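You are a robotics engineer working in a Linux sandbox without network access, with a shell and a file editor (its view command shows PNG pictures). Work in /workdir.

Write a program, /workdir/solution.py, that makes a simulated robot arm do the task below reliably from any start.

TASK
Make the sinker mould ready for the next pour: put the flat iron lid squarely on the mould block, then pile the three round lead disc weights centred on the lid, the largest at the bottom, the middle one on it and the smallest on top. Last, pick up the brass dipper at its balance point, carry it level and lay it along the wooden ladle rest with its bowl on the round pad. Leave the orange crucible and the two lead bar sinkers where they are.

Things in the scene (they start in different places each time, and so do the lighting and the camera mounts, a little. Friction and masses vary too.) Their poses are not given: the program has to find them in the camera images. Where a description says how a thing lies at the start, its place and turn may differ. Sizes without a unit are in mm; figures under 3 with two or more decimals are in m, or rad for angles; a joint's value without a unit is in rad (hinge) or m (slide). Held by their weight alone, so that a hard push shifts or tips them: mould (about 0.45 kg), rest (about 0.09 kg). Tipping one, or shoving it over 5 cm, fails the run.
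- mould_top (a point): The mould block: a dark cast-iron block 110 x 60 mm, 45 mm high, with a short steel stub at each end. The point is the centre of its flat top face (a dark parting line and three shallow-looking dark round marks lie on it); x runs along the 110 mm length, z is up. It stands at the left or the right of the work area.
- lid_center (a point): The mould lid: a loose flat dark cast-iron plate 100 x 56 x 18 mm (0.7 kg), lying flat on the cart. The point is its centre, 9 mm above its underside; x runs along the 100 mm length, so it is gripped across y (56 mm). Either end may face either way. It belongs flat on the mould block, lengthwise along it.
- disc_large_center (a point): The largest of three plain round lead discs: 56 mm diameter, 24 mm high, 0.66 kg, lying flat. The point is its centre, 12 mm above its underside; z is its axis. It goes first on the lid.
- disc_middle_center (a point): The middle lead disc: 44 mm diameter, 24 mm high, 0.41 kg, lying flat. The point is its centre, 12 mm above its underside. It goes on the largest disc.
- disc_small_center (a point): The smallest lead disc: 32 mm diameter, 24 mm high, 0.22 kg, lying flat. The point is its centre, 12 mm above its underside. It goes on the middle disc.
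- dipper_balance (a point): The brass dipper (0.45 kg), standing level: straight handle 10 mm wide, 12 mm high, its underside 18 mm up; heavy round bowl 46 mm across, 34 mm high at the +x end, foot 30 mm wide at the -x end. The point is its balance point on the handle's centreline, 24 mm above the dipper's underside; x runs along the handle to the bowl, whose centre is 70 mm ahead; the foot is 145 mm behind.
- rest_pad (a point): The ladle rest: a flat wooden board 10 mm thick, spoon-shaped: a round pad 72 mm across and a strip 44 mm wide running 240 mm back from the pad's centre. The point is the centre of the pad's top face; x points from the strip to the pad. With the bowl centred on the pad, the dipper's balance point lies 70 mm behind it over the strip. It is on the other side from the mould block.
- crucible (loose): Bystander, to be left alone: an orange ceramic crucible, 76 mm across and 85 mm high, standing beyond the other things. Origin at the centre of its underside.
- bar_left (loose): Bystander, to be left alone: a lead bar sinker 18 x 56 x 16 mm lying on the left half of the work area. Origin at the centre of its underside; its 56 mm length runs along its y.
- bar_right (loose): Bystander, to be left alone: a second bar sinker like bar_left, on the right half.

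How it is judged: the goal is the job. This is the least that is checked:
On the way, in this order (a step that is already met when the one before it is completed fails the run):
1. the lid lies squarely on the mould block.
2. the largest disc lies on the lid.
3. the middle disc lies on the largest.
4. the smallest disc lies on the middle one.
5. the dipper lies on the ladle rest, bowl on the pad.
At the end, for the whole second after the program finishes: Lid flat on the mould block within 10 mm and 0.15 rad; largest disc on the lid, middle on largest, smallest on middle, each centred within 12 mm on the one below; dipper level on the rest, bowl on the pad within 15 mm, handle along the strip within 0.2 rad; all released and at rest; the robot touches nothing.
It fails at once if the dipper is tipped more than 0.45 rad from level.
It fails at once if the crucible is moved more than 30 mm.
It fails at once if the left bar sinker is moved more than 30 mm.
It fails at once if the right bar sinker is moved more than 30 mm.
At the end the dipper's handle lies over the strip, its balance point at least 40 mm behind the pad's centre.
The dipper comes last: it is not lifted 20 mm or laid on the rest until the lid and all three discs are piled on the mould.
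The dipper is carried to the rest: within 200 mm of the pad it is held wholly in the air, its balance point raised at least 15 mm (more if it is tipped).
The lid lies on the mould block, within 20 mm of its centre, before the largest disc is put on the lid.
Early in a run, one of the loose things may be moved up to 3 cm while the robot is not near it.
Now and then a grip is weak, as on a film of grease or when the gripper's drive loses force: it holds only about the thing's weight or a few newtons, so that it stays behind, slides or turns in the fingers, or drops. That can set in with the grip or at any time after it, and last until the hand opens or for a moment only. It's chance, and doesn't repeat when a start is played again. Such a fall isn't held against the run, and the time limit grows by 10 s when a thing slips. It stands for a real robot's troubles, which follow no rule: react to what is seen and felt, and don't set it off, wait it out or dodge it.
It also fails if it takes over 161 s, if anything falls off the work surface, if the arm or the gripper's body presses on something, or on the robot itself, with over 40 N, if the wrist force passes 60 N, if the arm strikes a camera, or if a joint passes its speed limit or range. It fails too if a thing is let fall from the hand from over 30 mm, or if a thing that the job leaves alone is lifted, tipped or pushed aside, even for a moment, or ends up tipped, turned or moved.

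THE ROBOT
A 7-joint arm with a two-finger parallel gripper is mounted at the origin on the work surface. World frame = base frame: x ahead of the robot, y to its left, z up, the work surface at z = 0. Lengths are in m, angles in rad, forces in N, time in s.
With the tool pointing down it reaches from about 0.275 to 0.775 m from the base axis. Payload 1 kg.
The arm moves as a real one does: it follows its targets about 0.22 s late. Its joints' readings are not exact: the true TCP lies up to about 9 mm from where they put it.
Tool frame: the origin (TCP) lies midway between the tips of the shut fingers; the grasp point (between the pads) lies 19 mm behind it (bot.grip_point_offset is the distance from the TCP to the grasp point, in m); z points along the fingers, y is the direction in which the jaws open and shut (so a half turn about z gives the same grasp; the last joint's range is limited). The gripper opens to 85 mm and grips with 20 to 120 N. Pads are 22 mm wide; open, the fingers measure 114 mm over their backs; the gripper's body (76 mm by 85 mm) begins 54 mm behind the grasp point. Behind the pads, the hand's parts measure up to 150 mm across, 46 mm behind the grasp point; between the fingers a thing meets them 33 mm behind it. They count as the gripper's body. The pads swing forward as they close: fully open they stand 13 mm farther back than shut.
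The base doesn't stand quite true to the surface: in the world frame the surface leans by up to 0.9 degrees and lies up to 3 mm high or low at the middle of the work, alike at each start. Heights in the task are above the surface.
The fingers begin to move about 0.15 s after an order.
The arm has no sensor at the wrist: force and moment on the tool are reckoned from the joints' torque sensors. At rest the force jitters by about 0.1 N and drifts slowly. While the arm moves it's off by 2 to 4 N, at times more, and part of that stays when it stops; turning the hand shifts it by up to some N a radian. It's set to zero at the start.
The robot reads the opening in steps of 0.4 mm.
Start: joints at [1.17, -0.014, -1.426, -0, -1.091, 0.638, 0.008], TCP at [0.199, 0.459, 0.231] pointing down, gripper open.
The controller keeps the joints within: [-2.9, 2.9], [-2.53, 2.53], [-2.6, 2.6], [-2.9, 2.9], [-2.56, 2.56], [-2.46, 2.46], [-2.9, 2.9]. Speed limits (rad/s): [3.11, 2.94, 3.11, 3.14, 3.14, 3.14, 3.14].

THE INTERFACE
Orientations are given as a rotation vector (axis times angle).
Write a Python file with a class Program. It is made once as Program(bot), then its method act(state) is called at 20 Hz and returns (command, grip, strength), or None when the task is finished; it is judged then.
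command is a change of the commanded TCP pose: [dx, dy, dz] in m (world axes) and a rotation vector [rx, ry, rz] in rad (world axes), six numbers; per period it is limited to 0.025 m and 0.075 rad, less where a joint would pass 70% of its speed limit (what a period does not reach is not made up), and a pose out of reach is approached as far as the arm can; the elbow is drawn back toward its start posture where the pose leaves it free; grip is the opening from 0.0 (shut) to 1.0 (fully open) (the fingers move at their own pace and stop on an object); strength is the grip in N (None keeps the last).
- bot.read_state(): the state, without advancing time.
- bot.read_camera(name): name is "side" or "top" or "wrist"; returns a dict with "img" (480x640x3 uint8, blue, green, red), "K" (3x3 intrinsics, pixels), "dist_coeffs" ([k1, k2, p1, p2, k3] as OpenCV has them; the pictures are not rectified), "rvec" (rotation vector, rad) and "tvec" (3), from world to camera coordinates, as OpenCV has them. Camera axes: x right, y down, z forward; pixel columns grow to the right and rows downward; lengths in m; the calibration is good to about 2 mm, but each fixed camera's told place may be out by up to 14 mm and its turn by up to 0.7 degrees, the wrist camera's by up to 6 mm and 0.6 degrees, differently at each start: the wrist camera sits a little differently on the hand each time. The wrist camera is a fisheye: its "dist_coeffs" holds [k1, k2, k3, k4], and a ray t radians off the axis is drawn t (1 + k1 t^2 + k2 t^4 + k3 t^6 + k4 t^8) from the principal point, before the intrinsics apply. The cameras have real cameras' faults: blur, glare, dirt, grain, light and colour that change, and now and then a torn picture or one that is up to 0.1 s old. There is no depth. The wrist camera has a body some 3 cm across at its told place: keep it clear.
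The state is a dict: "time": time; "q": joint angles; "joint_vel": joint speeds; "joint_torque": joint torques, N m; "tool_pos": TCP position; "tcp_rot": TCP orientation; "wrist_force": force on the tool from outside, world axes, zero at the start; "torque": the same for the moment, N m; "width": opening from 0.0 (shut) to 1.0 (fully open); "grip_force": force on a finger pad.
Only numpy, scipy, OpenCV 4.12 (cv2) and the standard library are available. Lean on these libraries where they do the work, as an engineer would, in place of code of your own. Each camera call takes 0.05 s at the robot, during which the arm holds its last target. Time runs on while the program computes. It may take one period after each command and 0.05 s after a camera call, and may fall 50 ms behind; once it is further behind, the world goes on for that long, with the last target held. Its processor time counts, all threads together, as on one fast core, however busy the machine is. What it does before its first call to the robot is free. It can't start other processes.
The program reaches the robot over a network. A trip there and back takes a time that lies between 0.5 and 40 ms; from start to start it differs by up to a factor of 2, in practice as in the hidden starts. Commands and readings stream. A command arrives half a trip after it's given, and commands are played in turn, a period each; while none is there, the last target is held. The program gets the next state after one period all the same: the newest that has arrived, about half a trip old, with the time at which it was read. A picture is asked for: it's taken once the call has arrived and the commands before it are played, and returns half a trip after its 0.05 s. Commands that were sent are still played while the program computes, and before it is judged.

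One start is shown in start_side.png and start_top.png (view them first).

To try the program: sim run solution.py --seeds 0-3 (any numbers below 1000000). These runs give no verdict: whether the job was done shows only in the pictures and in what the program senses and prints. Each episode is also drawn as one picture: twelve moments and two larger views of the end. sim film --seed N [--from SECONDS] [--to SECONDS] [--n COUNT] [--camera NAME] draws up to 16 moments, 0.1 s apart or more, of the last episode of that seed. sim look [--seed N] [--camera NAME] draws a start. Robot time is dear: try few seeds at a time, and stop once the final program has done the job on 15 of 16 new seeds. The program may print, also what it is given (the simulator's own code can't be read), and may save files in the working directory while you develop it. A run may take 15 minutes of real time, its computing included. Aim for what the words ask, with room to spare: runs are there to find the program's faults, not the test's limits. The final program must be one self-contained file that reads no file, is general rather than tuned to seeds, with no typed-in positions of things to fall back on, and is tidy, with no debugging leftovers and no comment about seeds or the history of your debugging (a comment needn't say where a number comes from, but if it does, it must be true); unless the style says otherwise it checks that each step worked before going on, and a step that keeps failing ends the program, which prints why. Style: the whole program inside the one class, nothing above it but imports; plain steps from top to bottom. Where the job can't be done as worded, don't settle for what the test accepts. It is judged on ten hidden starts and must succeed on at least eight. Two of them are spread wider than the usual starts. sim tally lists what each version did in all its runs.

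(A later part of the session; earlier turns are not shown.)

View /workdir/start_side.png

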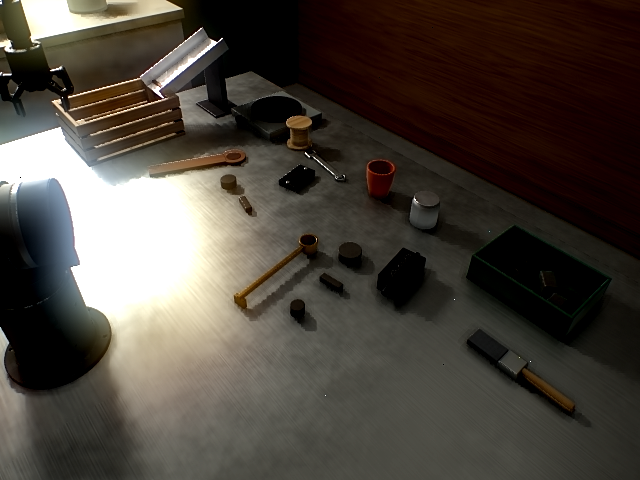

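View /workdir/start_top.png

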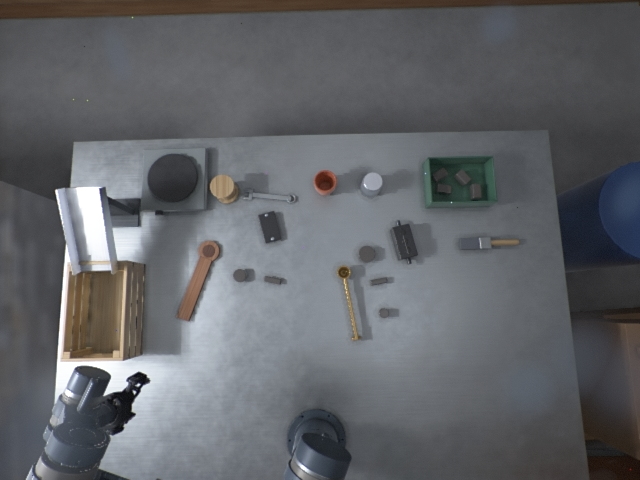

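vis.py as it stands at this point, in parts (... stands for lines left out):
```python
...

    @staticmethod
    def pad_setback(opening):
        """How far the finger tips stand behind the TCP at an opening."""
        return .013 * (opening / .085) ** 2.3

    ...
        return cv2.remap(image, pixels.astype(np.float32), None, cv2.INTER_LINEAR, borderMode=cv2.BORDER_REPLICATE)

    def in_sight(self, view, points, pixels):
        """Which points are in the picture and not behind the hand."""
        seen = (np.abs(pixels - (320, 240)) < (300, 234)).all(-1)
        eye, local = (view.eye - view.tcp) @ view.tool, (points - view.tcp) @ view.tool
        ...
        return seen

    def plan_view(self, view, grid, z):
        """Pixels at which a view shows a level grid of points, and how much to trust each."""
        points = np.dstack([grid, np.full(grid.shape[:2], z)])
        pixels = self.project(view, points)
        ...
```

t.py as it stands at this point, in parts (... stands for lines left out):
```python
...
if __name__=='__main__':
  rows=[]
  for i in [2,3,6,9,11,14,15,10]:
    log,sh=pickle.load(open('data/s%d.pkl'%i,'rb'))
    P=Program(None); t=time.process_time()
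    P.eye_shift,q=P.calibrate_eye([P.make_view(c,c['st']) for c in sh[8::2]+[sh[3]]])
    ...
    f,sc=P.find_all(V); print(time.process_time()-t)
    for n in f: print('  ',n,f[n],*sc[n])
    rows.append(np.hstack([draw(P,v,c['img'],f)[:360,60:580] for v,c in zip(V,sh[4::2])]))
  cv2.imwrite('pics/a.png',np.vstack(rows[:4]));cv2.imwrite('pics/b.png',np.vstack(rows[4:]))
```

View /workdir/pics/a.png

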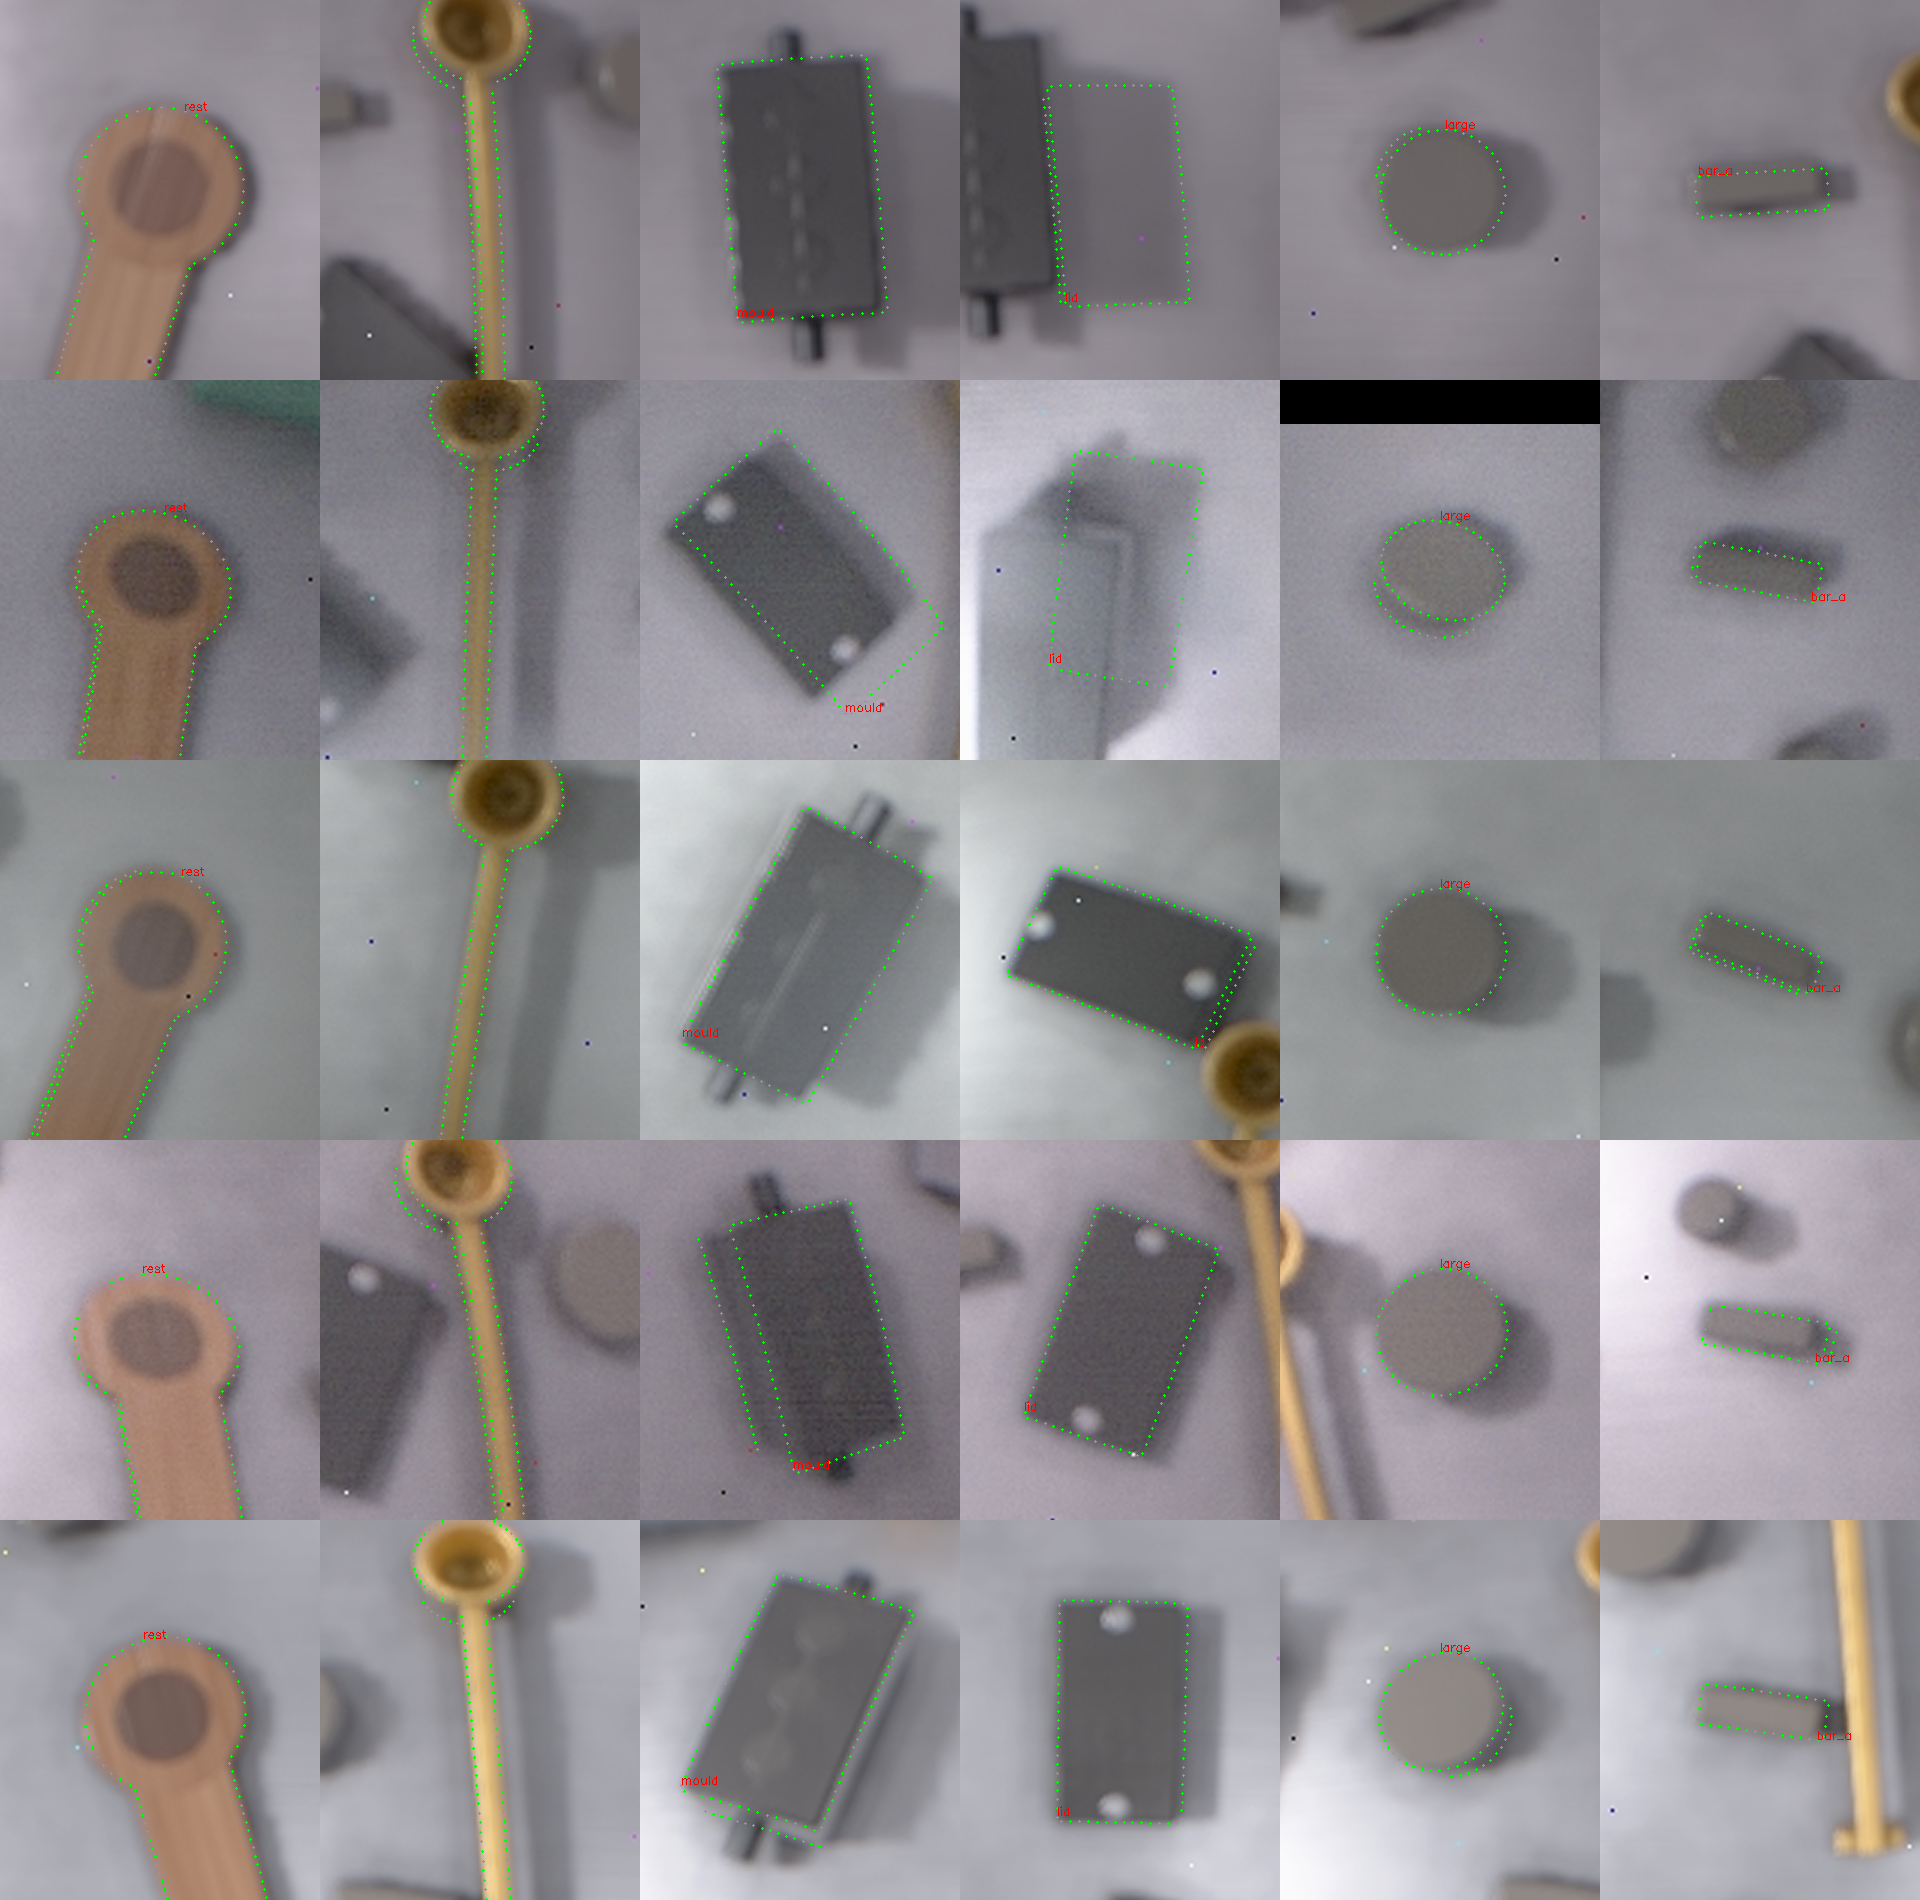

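```bash
cd /workdir; cat > solution.py <<'E'
from types import SimpleNamespace

import cv2
import numpy as np
from scipy import fft, ndimage
from scipy.spatial import cKDTree
from scipy.spatial.transform import Rotation


class Program:
    """Piles the lid and the discs on the mould, then lays the dipper on its rest.

    Things are found by fitting their outlines to wrist camera pictures. Each is measured again
    from close by before it is used, so that the errors of the arm's readings cancel.
    """

    # A thing is a set of upright prisms (x of centre, half length, half width, bottom, top);
    # a half width of None makes a cylinder. Its pose is (x, y, z of the underside, yaw, pitch).
    PARTS = {
        "rest": [(0, .036, None, 0, .010), (-.120, .120, .022, 0, .010)],
        "dipper": [(.070, .023, None, .024, .034), (-.046, .099, .005, .020, .030),
                   (-.145, .005, .015, .008, .018)],
        "lid": [(0, .050, .028, 0, .018)],
        "mould": [(0, .055, .030, 0, .045), (0, .073, .006, .020, .028)],
        "large": [(0, .028, None, 0, .024)],
        "middle": [(0, .022, None, 0, .024)],
        "small": [(0, .016, None, 0, .024)],
        "left bar": [(0, .028, .009, 0, .016)],
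        "right bar": [(0, .028, .009, 0, .016)],
    }
    DISCS = ("large", "middle", "small")
    SUPPORT = {"lid": "mould", "large": "lid", "middle": "large", "small": "middle", "dipper": "rest"}
    GRIP_WIDTH = {"lid": .056, "large": .056, "middle": .044, "small": .032, "dipper": .010}
    # How a thing stands out from the table: the weights of being darker and of being warmer.
    IRON, LEAD, WARM = (1., 0.), (.35, 2.2), (0., .6)
    LOOKS = {"rest": WARM, "dipper": WARM, "lid": IRON, "mould": IRON, "large": LEAD,
             "middle": LEAD, "small": LEAD, "left bar": LEAD, "right bar": LEAD}
    PERIOD = .05
    FULL_OPENING = .085
    STRENGTH = 80.
    EYE_AHEAD = .083        # from the TCP to the wrist camera, along the tool's x
    CLUTTER_TOP = .09       # height taken for things that have no model
    MIN_SCORE = .25         # a fit that scores less has not found its thing
    TRIES = 5

    def __init__(self, bot):
        self.bot = bot
        self.models = {name: self.outline(name) for name in self.PARTS}
        self.poses = {}
        self.clutter = None
        self.floor = 0.
        self.eye_shift = np.zeros(3)
        self.opening = self.FULL_OPENING
        self.held = None
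        self.state = None
        self.steps = self.job()

    def act(self, state):
        self.state = state
        try:
            return next(self.steps, None)
        except RuntimeError as reason:
            print(f"Stopped at {state['time']:.1f} s: {reason}")
            return None

    # ------------------------------------------------------------------ the job

    def job(self):
        self.take_bearings()
        yield from self.survey()
        for name in ("lid", "large", "middle", "small"):
            yield from self.put_in_place(name)
        yield from self.inspect("rest")
        yield from self.put_in_place("dipper")
        print(f"Done at {self.state['time']:.1f} s")

    def survey(self):
        """Fly over the work area, calibrate the wrist camera and find every thing."""
        pictures = []
        for stations in ([(.40, .36), (.48, .18), (.38, 0), (.48, -.18), (.40, -.36)],
                         [(.52, -.30), (.34, -.18), (.54, 0), (.34, .18), (.52, .30)]):
            for x, y in stations:
                yield from self.glide([x, y, .22], 0.)
                pictures.append((yield from self.photograph()))
            self.calibrate_eye(pictures)
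            views = [self.make_view(*picture) for picture in pictures]
            missing = self.find_all(views)
            if not missing:
                self.map_clutter(views)
                return
        raise RuntimeError(f"cannot find the {missing}")

    def put_in_place(self, name):
        """Pick, carry, set down and check, starting over from wherever a slip leaves the thing."""
        for _ in range(self.TRIES):
            if not (yield from self.pick(name)):
                trouble = "was not gripped"
            elif not (yield from self.carry(name)) or not (yield from self.set_down(name)):
                trouble = "slipped from the fingers"
                yield from self.find_again(name)
            elif not (yield from self.check_placed(name)):
                trouble = "does not lie right"
            else:
                return
            print(f"{self.state['time']:.1f} s: the {name} {trouble}")
        raise RuntimeError(f"after {self.TRIES} tries the {name} still {trouble}")

    def inspect(self, name):
        """Measure a thing from straight above and from over its grasp; look at its neighbours too."""
        pose = self.poses[name]
        yaw = self.plan_grasp(name).yaw if name in self.SUPPORT else self.wrist_yaw(pose, pose[3])
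        above = yield from self.look_down_on(pose, yaw, self.top(name) + .07)
        if self.relocate(name, [above], .045) < self.MIN_SCORE:
            yield from self.find_again(name)
            above = yield from self.look_down_on(self.poses[name], yaw, self.top(name) + .07)
        for other, at in list(self.poses.items()):
            if other != name and self.on_table(other) and self.gap(other, at, self.poses[name]) < .11:
                self.relocate(other, [above], .04)
        if name in self.SUPPORT:
            grasp = self.plan_grasp(name)
            self.opening = grasp.opening
            yield from self.travel([*grasp.tcp[:2], self.top(name) + .03], grasp.yaw)
        else:
            yield from self.travel(self.poses[name][:3] + self.turn(pose[3]) @ [-.13, 0, .07], yaw)
        near = yield from self.look()
        pose, score = self.fit(name, [above, near], self.poses[name], (.01, .01, .008, .1, 1e-4))
        if score < self.MIN_SCORE:
            return False
        self.poses[name] = pose
        return True

    def pick(self, name):
        """Grip a thing and lift it clear. Returns whether it came along."""
        self.opening = self.FULL_OPENING
        if not (yield from self.inspect(name)):
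            return False
        grasp = self.plan_grasp(name, self.yaw)
        self.opening = grasp.opening
        yield from self.glide([*grasp.tcp[:2], self.top(name) + .012], grasp.yaw, speed=.15)
        yield from self.wait(.2)
        if (yield from self.lower(grasp.tcp[2], .05, 10.)):
            return (yield from self.let_go(name))
        yield from self.settle()
        self.opening = 0.
        yield from self.fingers_stop()
        width = self.state["width"] * self.FULL_OPENING
        if abs(width - self.GRIP_WIDTH[name]) > .005 or self.state["grip_force"] < self.STRENGTH / 4:
            self.opening = grasp.opening
            return (yield from self.let_go(name))
        pose, tcp = self.poses[name], self.state["tool_pos"]
        offset = (pose[:3] - tcp) @ self.turn(self.yaw) * [1, 0, 1]
        self.held = SimpleNamespace(name=name, width=width, offset=offset, turn=pose[3] - self.yaw)
        yield from self.slide_free(name)
        yield from self.glide(self.aim + [0, 0, .03], self.yaw, speed=.1)
        return True

    def slide_free(self, name):
        """Draw a thing out from under the dipper's handle before lifting it."""
        if name == "dipper" or not self.on_table(name):
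            return
        points = self.footprint(name, self.poses[name])
        if self.gap("dipper", self.poses["dipper"], points).min() > .004:
            return
        moves = [reach * self.turn(angle)[:, 0] for reach in (.006, .012, .02) for angle in np.arange(0, 6.28, .26)]
        room = [min(min(gap(points + move).min() for gap, _ in self.obstacles(name)), .008) - .1 * np.linalg.norm(move)
                for move in moves]
        yield from self.glide(self.aim + moves[np.argmax(room)], self.yaw, speed=.03)
        yield from self.wait(.2)

    def carry(self, name):
        """Bring the held thing over its place. Returns whether it is still held."""
        if name != "dipper":
            base = "mould" if name == "lid" else "lid"
            tcp, yaw = self.placing_pose(name)
            view = yield from self.look_down_on(self.poses[base], yaw, tcp[2] + .03, back=.02 * (name == "lid"))
            if self.dropped():
                return False
            if self.relocate(base, [view], .04) < self.MIN_SCORE:
                print(f"{self.state['time']:.1f} s: the {base} is hard to see; keeping its last measured place")
        tcp, yaw = self.placing_pose(name)
        yield from self.travel(tcp + [0, 0, .022], yaw)
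        yield from self.settle()
        return not self.dropped()

    def set_down(self, name):
        """Lower the held thing until it is felt to rest, then let go and rise."""
        tcp, yaw = self.placing_pose(name)
        yield from self.glide([*tcp[:2], self.aim[2]], yaw)
        if not (yield from self.lower(tcp[2] + .006, .025, 6.)):
            yield from self.lower(tcp[2] - .012, .007, 4.)
        yield from self.wait(.15)
        self.poses[name] = self.held_pose()
        self.poses[name][2] = self.top(self.SUPPORT[name])
        self.opening = self.GRIP_WIDTH[name] + .02
        yield from self.let_go(name)
        return True

    def let_go(self, name):
        """Open to the opening that is set and rise clear of the thing. Nothing is held after it."""
        self.held = None
        yield from self.fingers_stop()
        yield from self.glide([*self.aim[:2], max(self.top(name) + .035, self.aim[2] + .02)], self.yaw, speed=.2)
        return False

    def check_placed(self, name):
        """Look whether a thing lies squarely on its support."""
        self.opening = self.FULL_OPENING
        support = self.SUPPORT[name]
        views = [(yield from self.look())]
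        views.append((yield from self.look_down_on(self.poses[name], self.yaw, self.top(name) + .04)))
        pose, score = self.fit(name, views, self.poses[name], (.01, .01, .003, .1, 1e-4))
        self.poses[name] = pose
        if score < self.MIN_SCORE and self.relocate(name, views, .04) < self.MIN_SCORE:
            yield from self.find_again(name)
        return self.lies_right(name)

    def lies_right(self, name):
        pose, goal = self.poses[name], self.goal(name)
        askew = 0 if name in self.DISCS else abs(self.wrap(pose[3] - goal[3], 2 * np.pi if name == "dipper" else np.pi))
        return np.linalg.norm(pose[:2] - goal[:2]) < .006 and abs(pose[2] - goal[2]) < .007 and askew < .07

    def find_again(self, name):
        """Search for a thing that is not where it should be, on the table and on its support."""
        self.held, self.opening = None, self.FULL_OPENING
        centre, views = self.poses[name][:2].copy(), []
        yield from self.glide([*self.aim[:2], max(self.aim[2], .17)], self.yaw)
        for radius, stations in ((.15, [centre + (-.08, .07), centre + (-.08, -.07)]),
                                 (.9, [(.42, y) for y in (.36, .12, -.12, -.36)])):
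            for station in stations:
                yield from self.travel([*self.reachable(station), .2], 0.)
                views.append((yield from self.look()))
            support = self.SUPPORT.get(name)
            low, high = np.maximum(centre - radius, (.15, -.6)), np.minimum(centre + radius, (.85, .6))
            finds = [self.locate(name, views, low, high, self.floor)]
            if support:
                goal = self.goal(name)
                finds.append(self.locate(name, views, goal[:2] - .05, goal[:2] + .05, goal[2]))
            pose, score = max(finds, key=lambda find: find[1])
            if score > self.MIN_SCORE + .1:
                self.poses[name] = pose
                return
        raise RuntimeError(f"the {name} is lost: it is not seen lying flat anywhere")

    # ------------------------------------------------------------------ planning

    def goal(self, name):
        """The pose in which a thing belongs."""
        support = self.SUPPORT[name]
        goal = self.poses["lid" if name in self.DISCS else support].copy()
        goal[2] = self.top(support)
        if name == "dipper":
            goal[:3] -= self.turn(goal[3]) @ [.070, 0, 0]
        return goal

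    def placing_pose(self, name):
        """TCP and yaw that put the held thing at its goal."""
        goal = self.goal(name)
        yaw = goal[3] - self.held.turn
        if name == "dipper":
            yaw = self.yaw + self.wrap(yaw - self.yaw, 2 * np.pi)
        else:
            yaw = self.wrist_yaw(goal, goal[3] if name in self.DISCS else yaw)
        return goal[:3] - self.turn(yaw) @ self.held.offset, yaw

    def wrist_yaw(self, place, yaw):
        """Of a yaw and its half turn, the one that keeps the last joint nearest mid range."""
        bearing = np.arctan2(place[1], place[0])
        return bearing + self.wrap(yaw - bearing, np.pi)

    def plan_grasp(self, name, yaw=None):
        """The grasp that keeps the hand clear of the neighbours while staying near the thing's centre."""
        pose, width = self.poses[name], self.GRIP_WIDTH[name]
        if name in self.DISCS:
            turns = np.arange(-1.5, 1.6, .125)
            yaws = [yaw] if yaw is not None else [self.wrist_yaw(pose, turn) for turn in turns]
        else:
            yaws = [self.wrist_yaw(pose, pose[3])]
        shifts = {"lid": (0, -.006, .006, -.012, .012), "dipper": (0, -.004, .004)}.get(name, (0,))
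        tips = {"lid": (.004,), "dipper": (.012, .0195)}.get(name, (.005,))
        options = [(y, s, t, p) for y in yaws for s in shifts for t in tips for p in (.024, .016, .010, .006)]
        grasps, hands = [], []
        for yaw, shift, tip, play in options:
            tcp = pose[:3] + self.turn(yaw) @ [shift, 0, tip - self.pad_setback(width)]
            hands.append(self.hand_points(width + play) @ self.turn(yaw).T + tcp + [0, 0, self.pad_setback(width)])
            grasps.append(SimpleNamespace(tcp=tcp, yaw=yaw, opening=width + play))
        hands, room = np.array(hands), np.full(len(options), .02)
        for gap, top in self.obstacles(name):
            room = np.minimum(room, np.where(hands[..., 2] < top + .002, gap(hands), 1.).min(1))
        yaw, shift, tip, play = np.array(options).T
        merit = np.minimum(room, play / 2) + .2 * room - .25 * np.abs(shift) - .4 * tip - .001 * np.abs(yaw)
        return grasps[np.argmax(merit)]

    def hand_points(self, opening):
        """Outermost points of the hand, as (along the tool's x, across, height over the finger tips)."""
        half = opening / 2
        rings = [(.011, half, 0), (.011, half + .008, 0), (.011, half + .015, .008), (.019, half + .022, .03),
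                 (.019, half + .034, .04), (.019, .075, .048), (.04, .043, .06)]
        points = [(x * i, y * j, z) for x, y, z in rings for i in (-1, 0, 1) for j in (-1, 1)]
        return np.array(points + [(self.EYE_AHEAD + x, y, .115) for x in (-.02, .02) for y in (-.028, 0, .028)])

    def obstacles(self, skip=None):
        """For each part of each thing, and for the clutter: a gap function and the height of its top."""
        for name, pose in self.poses.items():
            if name != skip:
                for part in self.PARTS[name]:
                    yield (lambda points, a=part, b=pose: self.part_gap(a, self.to_local(b, points))), pose[2] + part[4]
        if self.clutter is not None:
            yield (lambda points: self.clutter.query(points[..., :2])[0]), self.floor + self.CLUTTER_TOP

    def reachable(self, xy):
        radius = np.linalg.norm(xy)
        return np.array(xy) * np.clip(radius, .3, .75) / radius

    # ------------------------------------------------------------------ motion

    def take_bearings(self):
        """With the arm at rest, take its pose as the commanded one and note any lean of the hand."""
        tool = Rotation.from_rotvec(self.state["tcp_rot"]).as_matrix()
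        self.aim = np.array(self.state["tool_pos"])
        self.yaw = np.arctan2(tool[1, 0], tool[0, 0])
        lean = np.cross(tool[:, 2], [0, 0, -1.])
        self.righting = lean * (np.linalg.norm(lean) > .008)

    def step(self, aim, yaw):
        command = np.r_[aim - self.aim, self.righting + [0, 0, yaw - self.yaw]]
        self.aim, self.yaw, self.righting = np.array(aim), yaw, np.zeros(3)
        return command, self.opening / self.FULL_OPENING, self.STRENGTH

    def wait(self, seconds):
        for _ in range(round(seconds / self.PERIOD)):
            yield self.step(self.aim, self.yaw)

    def settle(self):
        yield from self.wait(.25)
        for _ in range(20):
            if np.abs(self.state["joint_vel"]).max() < .008:
                break
            yield from self.wait(self.PERIOD)

    def fingers_stop(self):
        yield from self.wait(.3)
        for _ in range(15):
            before = self.state["width"]
            yield from self.wait(.15)
            if abs(self.state["width"] - before) < .006:
                break

    def follow(self, path, speed):
        """Run smoothly along rows of (x, y, z, yaw); stop short if the held thing is lost."""
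        legs = np.diff(path, axis=0)
        times = np.r_[0, np.cumsum(np.maximum(np.linalg.norm(legs[:, :3], axis=1) / speed, np.abs(legs[:, 3]) / 1.2) + 1e-6)]
        ticks = np.arange(1, np.ceil(times[-1] / self.PERIOD) + 1) * self.PERIOD
        rows = np.column_stack([np.interp(ticks, times, column) for column in np.transpose(path)])
        for size in (7, 3) if speed > .2 else (5,):
            rows = np.pad(np.vstack([path[0], rows]), ((size // 2, size // 2), (0, 0)), mode="edge")
            rows = ndimage.uniform_filter1d(rows, size, axis=0, mode="nearest")[1:]
        for row in rows:
            if self.dropped():
                return
            yield self.step(row[:3], row[3])

    def glide(self, goal, yaw, speed=.35):
        yield from self.follow(np.array([[*self.aim, self.yaw], [*goal, yaw]]), speed)

    def travel(self, goal, yaw):
        """Go straight to a pose as seen from above, rising over whatever is in the way."""
        path = np.linspace([*self.aim, self.yaw], [*goal, yaw], 40)
        points = np.vstack([self.hand_points(opening) for opening in (.01, self.FULL_OPENING)])
        name = self.held.name if self.held else None
        if self.held:
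            points = np.vstack([points, self.footprint(name, [*self.held.offset, self.held.turn])])
        swept = points @ self.turn(path[:, 3]).transpose(0, 2, 1) + path[:, None, :3]
        needed = np.full(len(path), -1.)
        headroom = .014 if name == "dipper" else .02
        for gap, top in self.obstacles(name):
            needed = np.maximum(needed, np.where(gap(swept) < .018, top + headroom - points[:, 2], -1.).max(1))
        run = np.linalg.norm(path[:, :2] - path[0, :2], axis=1) + .1 * np.abs(path[:, 3] - path[0, 3])
        raised = path.copy()
        raised[:, 2] = np.maximum(path[:, 2], (needed - .5 * np.maximum(np.abs(run[:, None] - run) - .02, 0)).max(1))
        yield from self.follow(np.vstack([path[0], raised, path[-1]]), .22 if self.held else .35)

    def lower(self, z, speed, limit):
        """Go straight down to a height. Stops and returns True if the hand is pushed back by over `limit` N."""
        rest, spare = self.state["wrist_force"][2], 5
        while spare:
            if self.state["wrist_force"][2] - rest > limit:
                yield self.step([*self.aim[:2], max(self.aim[2], self.state["tool_pos"][2])], self.yaw)
                return True
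            spare -= self.aim[2] <= z
            yield self.step([*self.aim[:2], max(z, self.aim[2] - speed * self.PERIOD)], self.yaw)
        return False

    def dropped(self):
        """Whether the fingers have closed on nothing; if so, the thing is taken to be below them."""
        if self.held is None or self.state["width"] * self.FULL_OPENING > self.held.width - .005:
            return False
        self.poses[self.held.name] = self.held_pose()
        self.poses[self.held.name][2] = self.floor
        return True

    def held_pose(self):
        return np.r_[self.state["tool_pos"] + self.turn(self.yaw) @ self.held.offset, self.yaw + self.held.turn, 0]

    # ------------------------------------------------------------------ geometry

    @staticmethod
    def wrap(angle, period):
        return (angle + period / 2) % period - period / 2

    @staticmethod
    def turn(yaw, pitch=0.):
        return Rotation.from_euler("yz", np.stack(np.broadcast_arrays(pitch, yaw), -1)).as_matrix()

    @staticmethod
    def pad_setback(opening):
        """How far the finger tips stand behind the TCP at an opening."""
        return .013 * (opening / .085) ** 2.3

    def top(self, name):
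        return self.poses[name][2] + self.PARTS[name][0][4]

    def on_table(self, name):
        return self.poses[name][2] < self.floor + .025

    def to_local(self, pose, points):
        return (points[..., :2] - pose[:2]) @ self.turn(pose[3])[:2, :2]

    @staticmethod
    def part_gap(part, local):
        """Signed distance from points in a thing's frame to the footprint of one of its parts."""
        cx, a, b = part[:3]
        x, y = np.abs(local[..., 0] - cx), np.abs(local[..., 1])
        if b is None:
            return np.hypot(x, y) - a
        return np.hypot(np.maximum(x - a, 0), np.maximum(y - b, 0)) + np.minimum(np.maximum(x - a, y - b), 0)

    def gap(self, name, pose, points):
        local = self.to_local(pose, points)
        return np.min([self.part_gap(part, local) for part in self.PARTS[name]], axis=0)

    def footprint(self, name, pose):
        model = self.models[name]
        return (model.points[model.upper] * [1, 1, 0]) @ self.turn(pose[3]).T + pose[:3]

    def outline(self, name):
        """Points along a thing's upper and lower edges, with outward normals, grouped by side."""
        angle = np.linspace(0, 2 * np.pi, 44, endpoint=False)
        circle, rows = np.c_[np.cos(angle), np.sin(angle)], []
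        for part in self.PARTS[name]:
            cx, a, b, bottom, top = part
            if b is None:
                xy, normal = a * circle, circle
            else:
                u, v = (np.linspace(.002 - half, half - .002, max(3, int(half / .002))) for half in (a, b))
                xy = np.vstack([np.c_[u, 0 * u + b], np.c_[0 * v + a, v]])
                normal = np.repeat([[0., 1.], [1., 0.]], [len(u), len(v)], axis=0)
                xy, normal = np.vstack([xy, -xy]), np.vstack([normal, -normal])
            xy = xy + [cx, 0]
            side = np.rint(np.arctan2(normal[:, 1], normal[:, 0]) / (np.pi / 2)) % 4
            free = np.ones(len(xy), bool)
            for other in self.PARTS[name]:
                free &= other is part or self.part_gap(other, xy) > .001
            rows += [np.c_[xy, 0 * side + z, normal, 0 * side + (z == top), side][free] for z in (top, bottom)]
        if name == "lid":  # its two bright studs tell it from the mould and show it on the mould
            ring, ones = circle[::3], np.ones(len(circle[::3]))
            rows += [np.c_[.0058 * ring + [x, 0], .020 * ones, -ring, ones, 4 * ones] for x in (-.041, .041)]
        rows = np.vstack(rows)
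        normals = np.c_[rows[:, 3:5], np.zeros(len(rows))]
        return SimpleNamespace(points=rows[:, :3], normals=normals, tangents=np.cross([0, 0, 1.], normals),
                               upper=rows[:, 5] > 0, side=rows[:, 6].astype(int))

    # ------------------------------------------------------------------ pictures

    def photograph(self):
        """A wrist picture taken at rest: the median of three, which rejects a torn or stale one."""
        yield from self.settle()
        shots = [self.bot.read_camera("wrist") for _ in range(3)]
        self.state = self.bot.read_state()
        self.take_bearings()
        a, b, c = (shot["img"] for shot in shots)
        return dict(shots[-1], img=np.maximum(np.minimum(a, b), np.minimum(np.maximum(a, b), c))), self.state

    def look(self):
        return self.make_view(*(yield from self.photograph()))

    def look_down_on(self, pose, yaw, z, back=0.):
        """Take a picture with the camera straight over a place and the TCP at height z."""
        xy = pose[:2] - self.turn(yaw)[:2, 0] * (self.EYE_AHEAD + back)
        yield from self.travel([*self.reachable(xy), z], yaw)
        return (yield from self.look())

    def make_view(self, shot, state):
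        tool = Rotation.from_rotvec(state["tcp_rot"]).as_matrix()
        rot = Rotation.from_rotvec(np.ravel(shot["rvec"])).as_matrix()
        log = cv2.log(cv2.GaussianBlur(cv2.medianBlur(shot["img"], 3).astype(np.float32), (0, 0), 1.) + 15)
        return SimpleNamespace(
            light=cv2.transform(log, np.full((1, 3), 1 / 3)),
            warmth=cv2.GaussianBlur(log[..., 2] - log[..., 0], (0, 0), 1.),
            K=np.array(shot["K"], float), dist=np.array(shot["dist_coeffs"], float), rot=rot,
            eye=tool @ self.eye_shift - rot.T @ np.ravel(shot["tvec"]), tool=tool,
            tcp=np.array(state["tool_pos"]), opening=state["width"] * self.FULL_OPENING)

    @staticmethod
    def project(view, points):
        rays = (points.reshape(-1, 3) - view.eye) @ view.rot.T
        flat = rays[:, :2] / np.maximum(rays[:, 2:], 1e-3)
        return cv2.fisheye.distortPoints(flat[None], view.K, view.dist).reshape(points.shape[:-1] + (2,))

    @staticmethod
    def sample(image, pixels):
        return cv2.remap(image, pixels.astype(np.float32), None, cv2.INTER_LINEAR, borderMode=cv2.BORDER_REPLICATE)

    def in_sight(self, view, points, pixels):
        """Which points are in the picture and not behind the hand."""
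        seen = (np.abs(pixels[..., 0] - 320) < 300) & (np.abs(pixels[..., 1] - 240) < 234)
        eye, local = (view.eye - view.tcp) @ view.tool, (points - view.tcp) @ view.tool
        for face in (-.012, .012):
            share = (eye[0] - face) / np.maximum(eye[0] - local[..., 0], 1e-6)
            y, z = (eye[i] + share * (local[..., i] - eye[i]) for i in (1, 2))
            beside = np.abs(y) - view.opening / 2
            finger = (z < .003 - self.pad_setback(view.opening)) & (beside > -.003)
            seen &= ~((share < 1) & (beside < .02 - np.minimum(z + .02, 0)) & (finger | (z < -.055)))
        return seen

    def plan_view(self, view, grid, z):
        """Pixels at which a view shows a level grid of points, and how much to trust each."""
        points = np.dstack([grid, np.full(grid.shape[:2], z)])
        pixels = self.project(view, points)
        slant = ((grid[..., 0] - view.eye[0]) ** 2 + (grid[..., 1] - view.eye[1]) ** 2) / (view.eye[2] - z) ** 2
        return pixels, self.in_sight(view, points, pixels) / (1 + 3 * slant) ** 2

    def calibrate_eye(self, pictures):
        """Shift the told place of the wrist camera so that the open finger pads appear where they are."""
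        self.eye_shift = np.zeros(3)
        views = [self.make_view(*picture) for picture in pictures]
        view, light = views[0], np.mean([v.light for v in views], axis=0)
        half, tip = view.opening / 2, -self.pad_setback(view.opening)
        points, tangents = [], []
        for side in (-1, 1):
            corners = np.array([[.011, half + .004, tip], [.011, half, tip], [-.011, half, tip],
                                [-.011, half, tip - .033]]) * [1, side, 1]
            for a, b in zip(corners, corners[1:]):
                points += [a + share * (b - a) for share in np.linspace(.1, .9, 14)]
                tangents += [side * (b - a) * .02] * 14
        points = np.array(points) @ view.tool.T + view.tcp
        along = self.project(view, points + np.array(tangents) @ view.tool.T) - self.project(view, points)
        out = along[:, ::-1] * [-1, 1] / np.linalg.norm(along, axis=1, keepdims=True)
        for span, count in ((.012, 17), (.0016, 9), (.0005, 7)):
            shifts = self.eye_shift + np.stack(np.meshgrid(*[np.linspace(-span, span, count)] * 3), -1).reshape(-1, 3)
            pixels = self.project(view, points - (shifts @ view.tool.T)[:, None])
            contrast = np.tanh(3 * (self.sample(light, pixels + out) - self.sample(light, pixels - out))).mean(1)
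            self.eye_shift = shifts[np.argmax(contrast)]

    # ------------------------------------------------------------------ finding things

    def find_all(self, views):
        """Find the things one after another, most distinct first. Returns the name of one not found."""
        self.poses = {}
        for name in self.PARTS:
            low, high = np.array([.28, -.55]), np.array([.74, .55])
            if name == "left bar" or name == "mould" and self.poses["rest"][1] < 0:
                low[1] = 0.
            elif name in ("right bar", "mould"):
                high[1] = 0.
            self.poses[name], score = self.locate(name, views, low, high, self.floor)
            if score < self.MIN_SCORE:
                return name
            self.floor = np.median([pose[2] for pose in self.poses.values()])
        return None

    def map_clutter(self, views):
        """Note the places, well over the table, at which every view shows something unknown."""
        grid = np.stack(np.meshgrid(np.arange(.2, .9, .008), np.arange(-.65, .65, .008)), -1)
        odd, count = np.ones(grid.shape[:2], bool), np.zeros(grid.shape[:2])
        for view in views:
            pixels, trust = self.plan_view(view, grid, self.floor + .05)
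            warmth = self.sample(view.warmth, pixels)
            odd &= (np.abs(warmth - np.median(warmth)) > .22) | (trust < .02)
            count += trust >= .02
        for name in ("rest", "dipper"):
            odd &= self.gap(name, self.poses[name], grid) > .025
        odd = ndimage.binary_opening(odd & (count > 0), np.ones((3, 3)))
        if odd.any():
            self.clutter = cKDTree(grid[ndimage.binary_dilation(odd)])

    def relocate(self, name, views, radius):
        """Look for a thing around its last place, favouring that place. Returns the score."""
        old = self.poses[name]
        pose, score = self.fit(name, views, old, (.01, .01, .002, .1, 1e-4))
        if score < .6:
            elsewhere, its_score = self.locate(name, views, old[:2] - radius, old[:2] + radius, old[2], .002)
            if its_score > score + .1:
                pose, score = elsewhere, its_score
        if score >= self.MIN_SCORE:
            self.poses[name] = pose
        return score

    def locate(self, name, views, low, high, z, z_spread=.006):
        """The best fit of a thing standing at about height z within a rectangle, and its score."""
        others = {other: pose for other, pose in self.poses.items() if other != name and self.top(other) > z + .008}
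        best = np.r_[low, z, 0, 0], 0.
        starts = [start for start in self.candidates(name, views, low, high, z, others)
                  if not self.overlaps(name, start, others)]
        for start in starts[:5]:
            pose, score = self.fit(name, views, start, (.02, .02, z_spread, .3, 1e-4))
            if score > best[1] and not self.overlaps(name, pose, others):
                best = pose, score
        return best

    def overlaps(self, name, pose, others):
        inner = .6 * self.footprint(name, pose) + .4 * pose[:3]
        return any(np.mean(self.gap(other, at, inner) < .002) > .25 for other, at in others.items())

    def candidates(self, name, views, low, high, z, others):
        """Poses at which a thing's footprint best matches the silhouette edges, mapped to a plan."""
        cell, model, (darker, warmer) = .003, self.models[name], self.LOOKS[name]
        reach = np.abs(model.points[:, :2]).max() + .01
        margin = min(reach, .12)
        grid = np.stack(np.meshgrid(*[np.arange(a - margin, b + margin, cell) for a, b in zip(low, high)]), -1)
        place = grid[..., 0] + 1j * grid[..., 1]
        edges, total = np.zeros(place.shape, complex), np.full(place.shape, .05)
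        for view in views:
            image = darker * view.light - warmer * view.warmth
            for height, outward in zip(self.PARTS[name][0][3:], (-1, 1)):
                pixels, trust = self.plan_view(view, grid, z + height)
                dy, dx = np.gradient(self.sample(image, pixels))
                slope, size = dx + 1j * dy, np.hypot(dx, dy) + 1e-9
                away = (slope.conj() * (place - complex(*view.eye[:2]))).real / size
                edges += slope * trust * np.clip(.5 + outward * away / .04, 0, 1) / np.hypot(size, .05)
                total += trust / 2
        for other, at in others.items():
            edges[self.gap(other, at, grid) < .004] = 0
        shape = [fft.next_fast_len(size + int((reach - margin) / cell)) for size in place.shape]
        spectrum = fft.fft2((edges / total).astype(np.complex64), shape)
        points, normals = (array[model.upper] @ [1, 1j, 0] for array in (model.points, model.normals))
        yaws = [0.] if name in self.DISCS else np.arange(-np.pi, np.pi, .07) if reach > .1 else np.arange(-1.57, 1.57, .11)
        best, best_yaw = np.full(place.shape, -np.inf), np.zeros(place.shape)
        for yaw in yaws:
            kernel, at = np.zeros(shape, np.complex64), points * np.exp(1j * yaw) / cell
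            np.add.at(kernel, (np.rint(at.imag).astype(int), np.rint(at.real).astype(int)), normals * np.exp(1j * yaw))
            match = fft.ifft2(spectrum * fft.fft2(kernel).conj()).real[:place.shape[0], :place.shape[1]]
            best_yaw[match > best] = yaw
            best = np.maximum(best, match)
        peak = (best == ndimage.maximum_filter(best, 7)) & ((grid >= low) & (grid <= high)).all(-1)
        found = np.c_[grid[peak], np.full(peak.sum(), z), best_yaw[peak], np.zeros(peak.sum())]
        return found[np.argsort(-best[peak])][:20]

    def edge_profiles(self, name, view, pose, reach):
        """Edge strength along the outward normal of each of a model's points that a view shows."""
        model, (darker, warmer), turn = self.models[name], self.LOOKS[name], self.turn(pose[3], pose[4])
        points = model.points @ turn.T + pose[:3]
        sight = view.eye - points
        sight /= np.linalg.norm(sight, axis=1, keepdims=True)
        facing = ((model.normals @ turn.T * sight).sum(1) > .1) & (model.side < 4)
        pixels, ahead = self.project(view, np.stack([points, points + .001 * model.tangents @ turn.T]))
        keep = (model.upper | facing) & self.in_sight(view, points, pixels) & (sight[:, 2] > .55)
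        if keep.sum() < 6:
            return None
        along = (ahead - pixels)[keep]
        out = along[:, ::-1] * [-1, 1] / np.linalg.norm(along, axis=1, keepdims=True)
        line = pixels[keep, None] + out[:, None] * np.arange(-reach - 1, reach + 2)[:, None]
        light, warmth = (np.gradient(self.sample(image, line), axis=1)[:, 1:-1] for image in (view.light, view.warmth))
        strength = np.maximum(darker * light - warmer * warmth, .3 * darker * np.abs(light))
        crease = (model.upper & facing)[keep]
        strength[crease] = darker * np.abs(light[crease])
        return SimpleNamespace(keep=keep, out=out, strength=strength, crease=crease,
                               trust=np.where(crease, .15, 1.) * sight[keep, 2] ** 4)

    def fit(self, name, views, start, spread):
        """Pull a model's edges onto those in the views. Returns the pose and a score from 0 to 1.

        `spread` says how far each pose number may be from the start. A sixth unknown takes up
        the fraction of a pixel by which blur swells or shrinks the silhouette.
        """
        model, pose, spread = self.models[name], np.array(start, float), np.r_[spread, .6]
        for reach in (7, 5, 3, 3):
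            nudged = pose + np.vstack([np.zeros(5), np.eye(5) * 1e-4])
            points = model.points @ self.turn(nudged[:, 3], nudged[:, 4]).transpose(0, 2, 1) + nudged[:, None, :3]
            offsets, found = np.arange(-reach, reach + 1), []
            for view in views:
                edge = self.edge_profiles(name, view, pose, reach)
                if edge is None:
                    continue
                peak = np.argmax((edge.strength * np.exp(-.5 * (offsets / reach) ** 2))[:, 1:-1], axis=1) + 1
                before, at, after = (edge.strength[np.arange(len(peak)), peak + i] for i in (-1, 0, 1))
                miss = offsets[peak] + np.clip(.5 * (after - before) / np.maximum(2 * at - before - after, 1e-6), -1, 1)
                pixels = self.project(view, points[:, edge.keep])
                rows = np.c_[((pixels[1:] - pixels[0]) * edge.out).sum(-1).T / 1e-4, ~edge.crease]
                found.append((rows, miss, at ** 2 / (at ** 2 + .012 ** 2), edge.trust, model.side[edge.keep]))
            if not found:
                return pose, 0.
            rows, miss, clear, trust, side = map(np.concatenate, zip(*found))
            change = np.zeros(6)
            for scale in (reach, reach / 2, reach / 3, reach / 3):
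                weighted = rows.T * (.3 * trust * clear / (1 + ((miss - rows @ change) / scale) ** 2) ** 2)
                change = np.linalg.solve(weighted @ rows + np.diag(spread ** -2.),
                                         weighted @ miss + np.r_[start - pose, 0] / spread ** 2)
            pose += change[:5]
        change[5] = np.clip(change[5], -.7, .7)
        hit = trust * clear * np.exp(-.5 * ((miss - rows @ change) / 1.3) ** 2)
        sides = (np.bincount(side, hit) + .3) / (np.bincount(side, trust) + 1)
        return pose, .6 * hit.sum() / (trust.sum() + 5) + .4 * sides.min()
E
cat > t.py <<'E'
import pickle,cv2,numpy as np,time
from solution import Program
cv2.setNumThreads(1)
np.set_printoptions(precision=4,suppress=True,linewidth=150)
def draw(P,v,img,poses,s=1):
    im=cv2.resize(img,None,fx=s,fy=s,interpolation=cv2.INTER_CUBIC)
    for n,p in poses.items():
        m=P.models[n]; e=P.edge_profiles(n,v,p,2)
        if e is None: continue
        px=P.project(v,(m.points@P.turn(p[3],p[4]).T+p[:3])[e.keep])
        for u in px: cv2.circle(im,tuple(np.rint((u+.5)*s-.5).astype(int)),0 if s<2 else 1,(0,255,0),-1)
        cv2.putText(im,n,tuple((px[0]*s).astype(int)),0,.4,(0,0,255))
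    return im
class Q(Program):
    def locate(s,name,*a):
        s.sc=[]; r=super().locate(name,*a); print('  ',name,r[0],*sorted(s.sc)[::-1]); return r
    def fit(s,*a):
        r=super().fit(*a); s.sc.append(round(r[1],2)); return r
if __name__=='__main__':
  rows=[]
  for i in [2,3,6,9,11,14,15,10]:
    log,sh=pickle.load(open('data/s%d.pkl'%i,'rb'))
    P=Q(None); t=time.process_time()
    P.calibrate_eye([(c,c['st']) for c in sh[8::2]+[sh[3]]])
    print(i,P.eye_shift)
    V=[P.make_view(c,c['st']) for c in sh[4::2]]
    P.find_all(V);P.map_clutter(V); print(time.process_time()-t)
    ims=[draw(P,v,c['img'],P.poses) for v,c in zip(V,sh[4::2])]
    for im,v in zip(ims,V):
        for u in P.project(v,np.c_[P.clutter.data,np.full(P.clutter.n,.05)]): cv2.circle(im,tuple(u.astype(int)),0,(255,0,0),-1)
    rows.append(np.hstack([im[:360,60:580] for im in ims]))
  cv2.imwrite('pics/a.png',np.vstack(rows[:4]));cv2.imwrite('pics/b.png',np.vstack(rows[4:]))
E
OMP_NUM_THREADS=1 python3 t.py
```

```text
2 [ 0.0064 -0.0015  0.0035]
   rest [ 0.491  -0.2855 -0.0028 -0.3714 -0.    ] 0.8 0.56 0.22 0.16 0.12
   dipper [ 0.5718 -0.1123 -0.0019 -0.2125  0.    ] 0.66 0.43 0.38 0.31 0.26
   lid [ 0.6371  0.0627 -0.0029  0.8843  0.    ] 0.55 0.28 0.27 0.21 0.19
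   mould [ 0.4307  0.3498 -0.0044 -0.4237 -0.    ] 0.53 0.26 0.22 0.21 0.2
   large [ 0.5941 -0.2074 -0.0049 -0.0001  0.    ] 0.43 0.16 0.14 0.13 0.11
   middle [ 0.564   0.2368 -0.0059 -0.0001  0.    ] 0.4 0.17 0.17 0.15 0.1
   small [ 0.47   -0.1799 -0.0077 -0.0001  0.    ] 0.53 0.25 0.24 0.21 0.18
   left bar [ 0.4997  0.1623 -0.0026 -1.0474 -0.    ] 0.36 0.34 0.18 0.15 0.13
   right bar [ 0.6607 -0.2218 -0.0036  1.3376 -0.    ] 0.46 0.24
2.378209806
3 [ 0.0014 -0.0013  0.0065]
   rest [ 0.4877  0.3046  0.0035 -0.2863 -0.    ] 0.64 0.4 0.17 0.13 0.12
   dipper [ 0.5274  0.026  -0.0029  0.0923 -0.    ] 0.6 0.42 0.32 0.3 0.29
   lid [ 0.4432  0.067  -0.002   0.8719  0.    ] 0.39 0.31 0.28 0.28 0.18
   mould [ 0.5641 -0.2914 -0.0077  0.0747 -0.    ] 0.63 0.26 0.23 0.22 0.22
   large [ 0.4862 -0.1477 -0.0085 -0.0004  0.    ] 0.62 0.25 0.16 0.15 0.14
   middle [ 0.5855 -0.053  -0.0042 -0.0001 -0.    ] 0.51 0.26 0.23 0.2 0.16
   small [ 0.657   0.234  -0.0046 -0.      0.    ] 0.67 0.33 0.3 0.28 0.24
   left bar [ 0.5573  0.1069 -0.0047 -1.4812 -0.    ] 0.46
   right bar [ 0.5697 -0.1308 -0.0105 -1.2159 -0.    ] 0.48 0.34 0.28 0.26 0.25
3.0368815970000003
6 [ 0.0019 -0.0026  0.0082]
   rest [ 0.6247 -0.3733 -0.0057 -0.1408 -0.    ] 0.81 0.56 0.4 0.14 0.12
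   dipper [ 0.5593 -0.0629 -0.0038 -0.0402  0.    ] 0.61 0.44 0.44 0.33 0.29
   lid [ 0.5333  0.0354 -0.0045  0.767  -0.    ] 0.53 0.32 0.28 0.27 0.26
   mould [ 0.4236  0.383  -0.0031 -0.1085  0.    ] 0.49 0.32 0.28 0.18 0.18
   large [ 0.6787  0.2404 -0.004  -0.      0.    ] 0.55 0.28 0.22 0.18 0.15
   middle [ 0.6136 -0.1628 -0.0067 -0.0001  0.    ] 0.54 0.23 0.19 0.18 0.17
   small [ 0.4517 -0.193  -0.0073 -0.      0.    ] 0.46 0.36 0.34 0.34 0.29
   left bar [ 0.5208  0.1635 -0.0066 -1.4907  0.    ] 0.58 0.28 0.23 0.22 0.19
   right bar [ 0.5448 -0.1626 -0.0078  1.4511  0.    ] 0.62 0.34 0.32 0.3
2.303929741
9 [ 0.0018 -0.0032  0.0058]
   rest [0.5348 0.4465 0.0034 0.3328 0.    ] 0.76 0.53 0.43 0.18 0.14
   dipper [ 0.4563 -0.083  -0.0038 -0.2144 -0.    ] 0.71 0.43 0.36 0.34 0.23
   lid [ 0.3804  0.1961 -0.0042  0.0484  0.    ] 0.43 0.26 0.24 0.22 0.22
   mould [ 0.4403 -0.2648 -0.0064  0.2731 -0.    ] 0.68 0.21 0.18 0.15 0.14
   large [ 0.6875 -0.1487 -0.0054 -0.0001  0.    ] 0.53 0.22 0.17 0.13 0.13
   middle [ 0.6631  0.215  -0.0047  0.     -0.    ] 0.43 0.2 0.18 0.18 0.16
   small [ 0.4627 -0.1487 -0.0054  0.0001  0.    ] 0.66 0.33 0.33 0.29 0.23
   left bar [ 0.573   0.1349 -0.0043  1.3577  0.    ] 0.43
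   right bar [ 0.5606 -0.1788 -0.0059  1.3822 -0.    ] 0.38 0.33 0.32 0.31 0.25
2.4480776310000003
11 [ 0.0065 -0.0026  0.003 ]
   rest [ 0.4627 -0.3874 -0.0035 -0.3062 -0.    ] 0.77 0.18 0.17 0.16 0.15
   dipper [ 0.4784 -0.0423 -0.0037 -0.1943 -0.    ] 0.61 0.45 0.38 0.34 0.26
   lid [ 0.6079  0.0087 -0.0046  1.1205 -0.    ] 0.54 0.3 0.25 0.25 0.2
   mould [ 0.4801  0.2863 -0.0058 -0.472   0.    ] 0.62 0.31 0.24 0.24 0.17
   large [ 0.5285 -0.264  -0.0076 -0.0004 -0.    ] 0.79 0.21 0.15 0.13 0.13
   middle [ 0.4068 -0.2567 -0.0067 -0.      0.    ] 0.71 0.27 0.17 0.16 0.15
   small [ 0.5035  0.1346 -0.0062  0.0001  0.    ] 0.7 0.26 0.25 0.22 0.19
   left bar [ 0.5959  0.1608 -0.0057  1.4631  0.    ] 0.58 0.21 0.2 0.19 0.17
   right bar [ 0.5674 -0.1634 -0.0041  1.2563 -0.    ] 0.58 0.35 0.33 0.29 0.26
1.9142924630000007
14 [ 0.0046 -0.0021  0.005 ]
   rest [0.649  0.2661 0.0116 0.16   0.    ] 0.43 0.33 0.31 0.13 0.13
   dipper [ 0.539   0.0168 -0.0015  0.2098 -0.    ] 0.62 0.42 0.22 0.22 0.18
   lid [ 0.5191  0.0814 -0.0047 -0.3291 -0.    ] 0.63 0.31 0.3 0.29 0.27
   mould [ 0.5184 -0.4372 -0.005   0.3397  0.    ] 0.66 0.33 0.31 0.28 0.16
   large [ 0.5676 -0.0493 -0.0063 -0.0001  0.    ] 0.65 0.33 0.29 0.19 0.19
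   middle [ 0.6422  0.1684 -0.0048  0.     -0.    ] 0.62 0.34 0.27 0.25 0.25
   small [ 0.6196 -0.1667 -0.0096 -0.0003  0.    ] 0.64 0.35 0.3 0.28 0.27
   left bar [ 0.7074  0.1365 -0.0039  1.147  -0.    ] 0.4 0.35 0.34 0.31
   right bar [ 0.5583 -0.1892 -0.0092  1.3727  0.    ] 0.5 0.39 0.35 0.3 0.3
1.836541188
15 [0.0006 0.0045 0.0084]
   rest [ 0.5344 -0.3935 -0.0066 -0.1306  0.    ] 0.8 0.55 0.41 0.29 0.23
   dipper [ 0.6439  0.0024 -0.0037 -0.126  -0.    ] 0.56 0.37 0.32 0.27 0.08
   lid [ 0.593   0.0698 -0.0062 -0.7599  0.    ] 0.62 0.36 0.27 0.22 0.2
   mould [ 0.5687  0.3411 -0.0041 -0.4711 -0.    ] 0.65 0.47 0.19 0.18 0.17
   large [ 0.5445 -0.1372 -0.0095 -0.0002  0.    ] 0.73 0.3 0.2 0.15 0.14
   middle [ 0.4476  0.2726 -0.0056  0.0001  0.    ] 0.73 0.27 0.25 0.2 0.18
   small [ 0.4755 -0.0692 -0.0098 -0.      0.    ] 0.73 0.34 0.32 0.28 0.28
   left bar [ 0.5643  0.1791 -0.0069  1.513   0.    ] 0.45 0.29 0.19 0.18 0.16
   right bar [ 0.5418 -0.2089 -0.0079  1.4829 -0.    ] 0.5 0.34 0.28 0.27 0.25
1.8112960769999997
10 [0.0055 0.0028 0.0016]
   rest [ 0.5482 -0.2566 -0.004   0.2656 -0.    ] 0.8 0.58 0.57 0.46 0.3
   dipper [ 0.6117  0.0998 -0.0011  0.0805  0.    ] 0.48 0.35 0.29 0.23 0.19
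   lid [ 0.5328 -0.0989 -0.0074 -0.0142 -0.    ] 0.65 0.31 0.3 0.3 0.3
   mould [ 0.6383  0.3296 -0.0028 -0.356   0.    ] 0.45 0.35 0.35 0.33 0.25
   large [ 0.6151  0.1887 -0.0047 -0.0001  0.    ] 0.49 0.28 0.17 0.15 0.14
   middle [ 0.6632 -0.2071 -0.0077 -0.0002  0.    ] 0.6 0.28 0.17 0.16 0.12
   small [ 0.4036  0.1436 -0.0061 -0.      0.    ] 0.65 0.31 0.28 0.24 0.2
   left bar [ 0.525   0.1352 -0.0032  1.4109 -0.    ] 0.6 0.28 0.27 0.27 0.24
   right bar [ 0.4305 -0.1168 -0.0033  1.2175  0.    ] 0.6 0.31
1.7688544240000006
```

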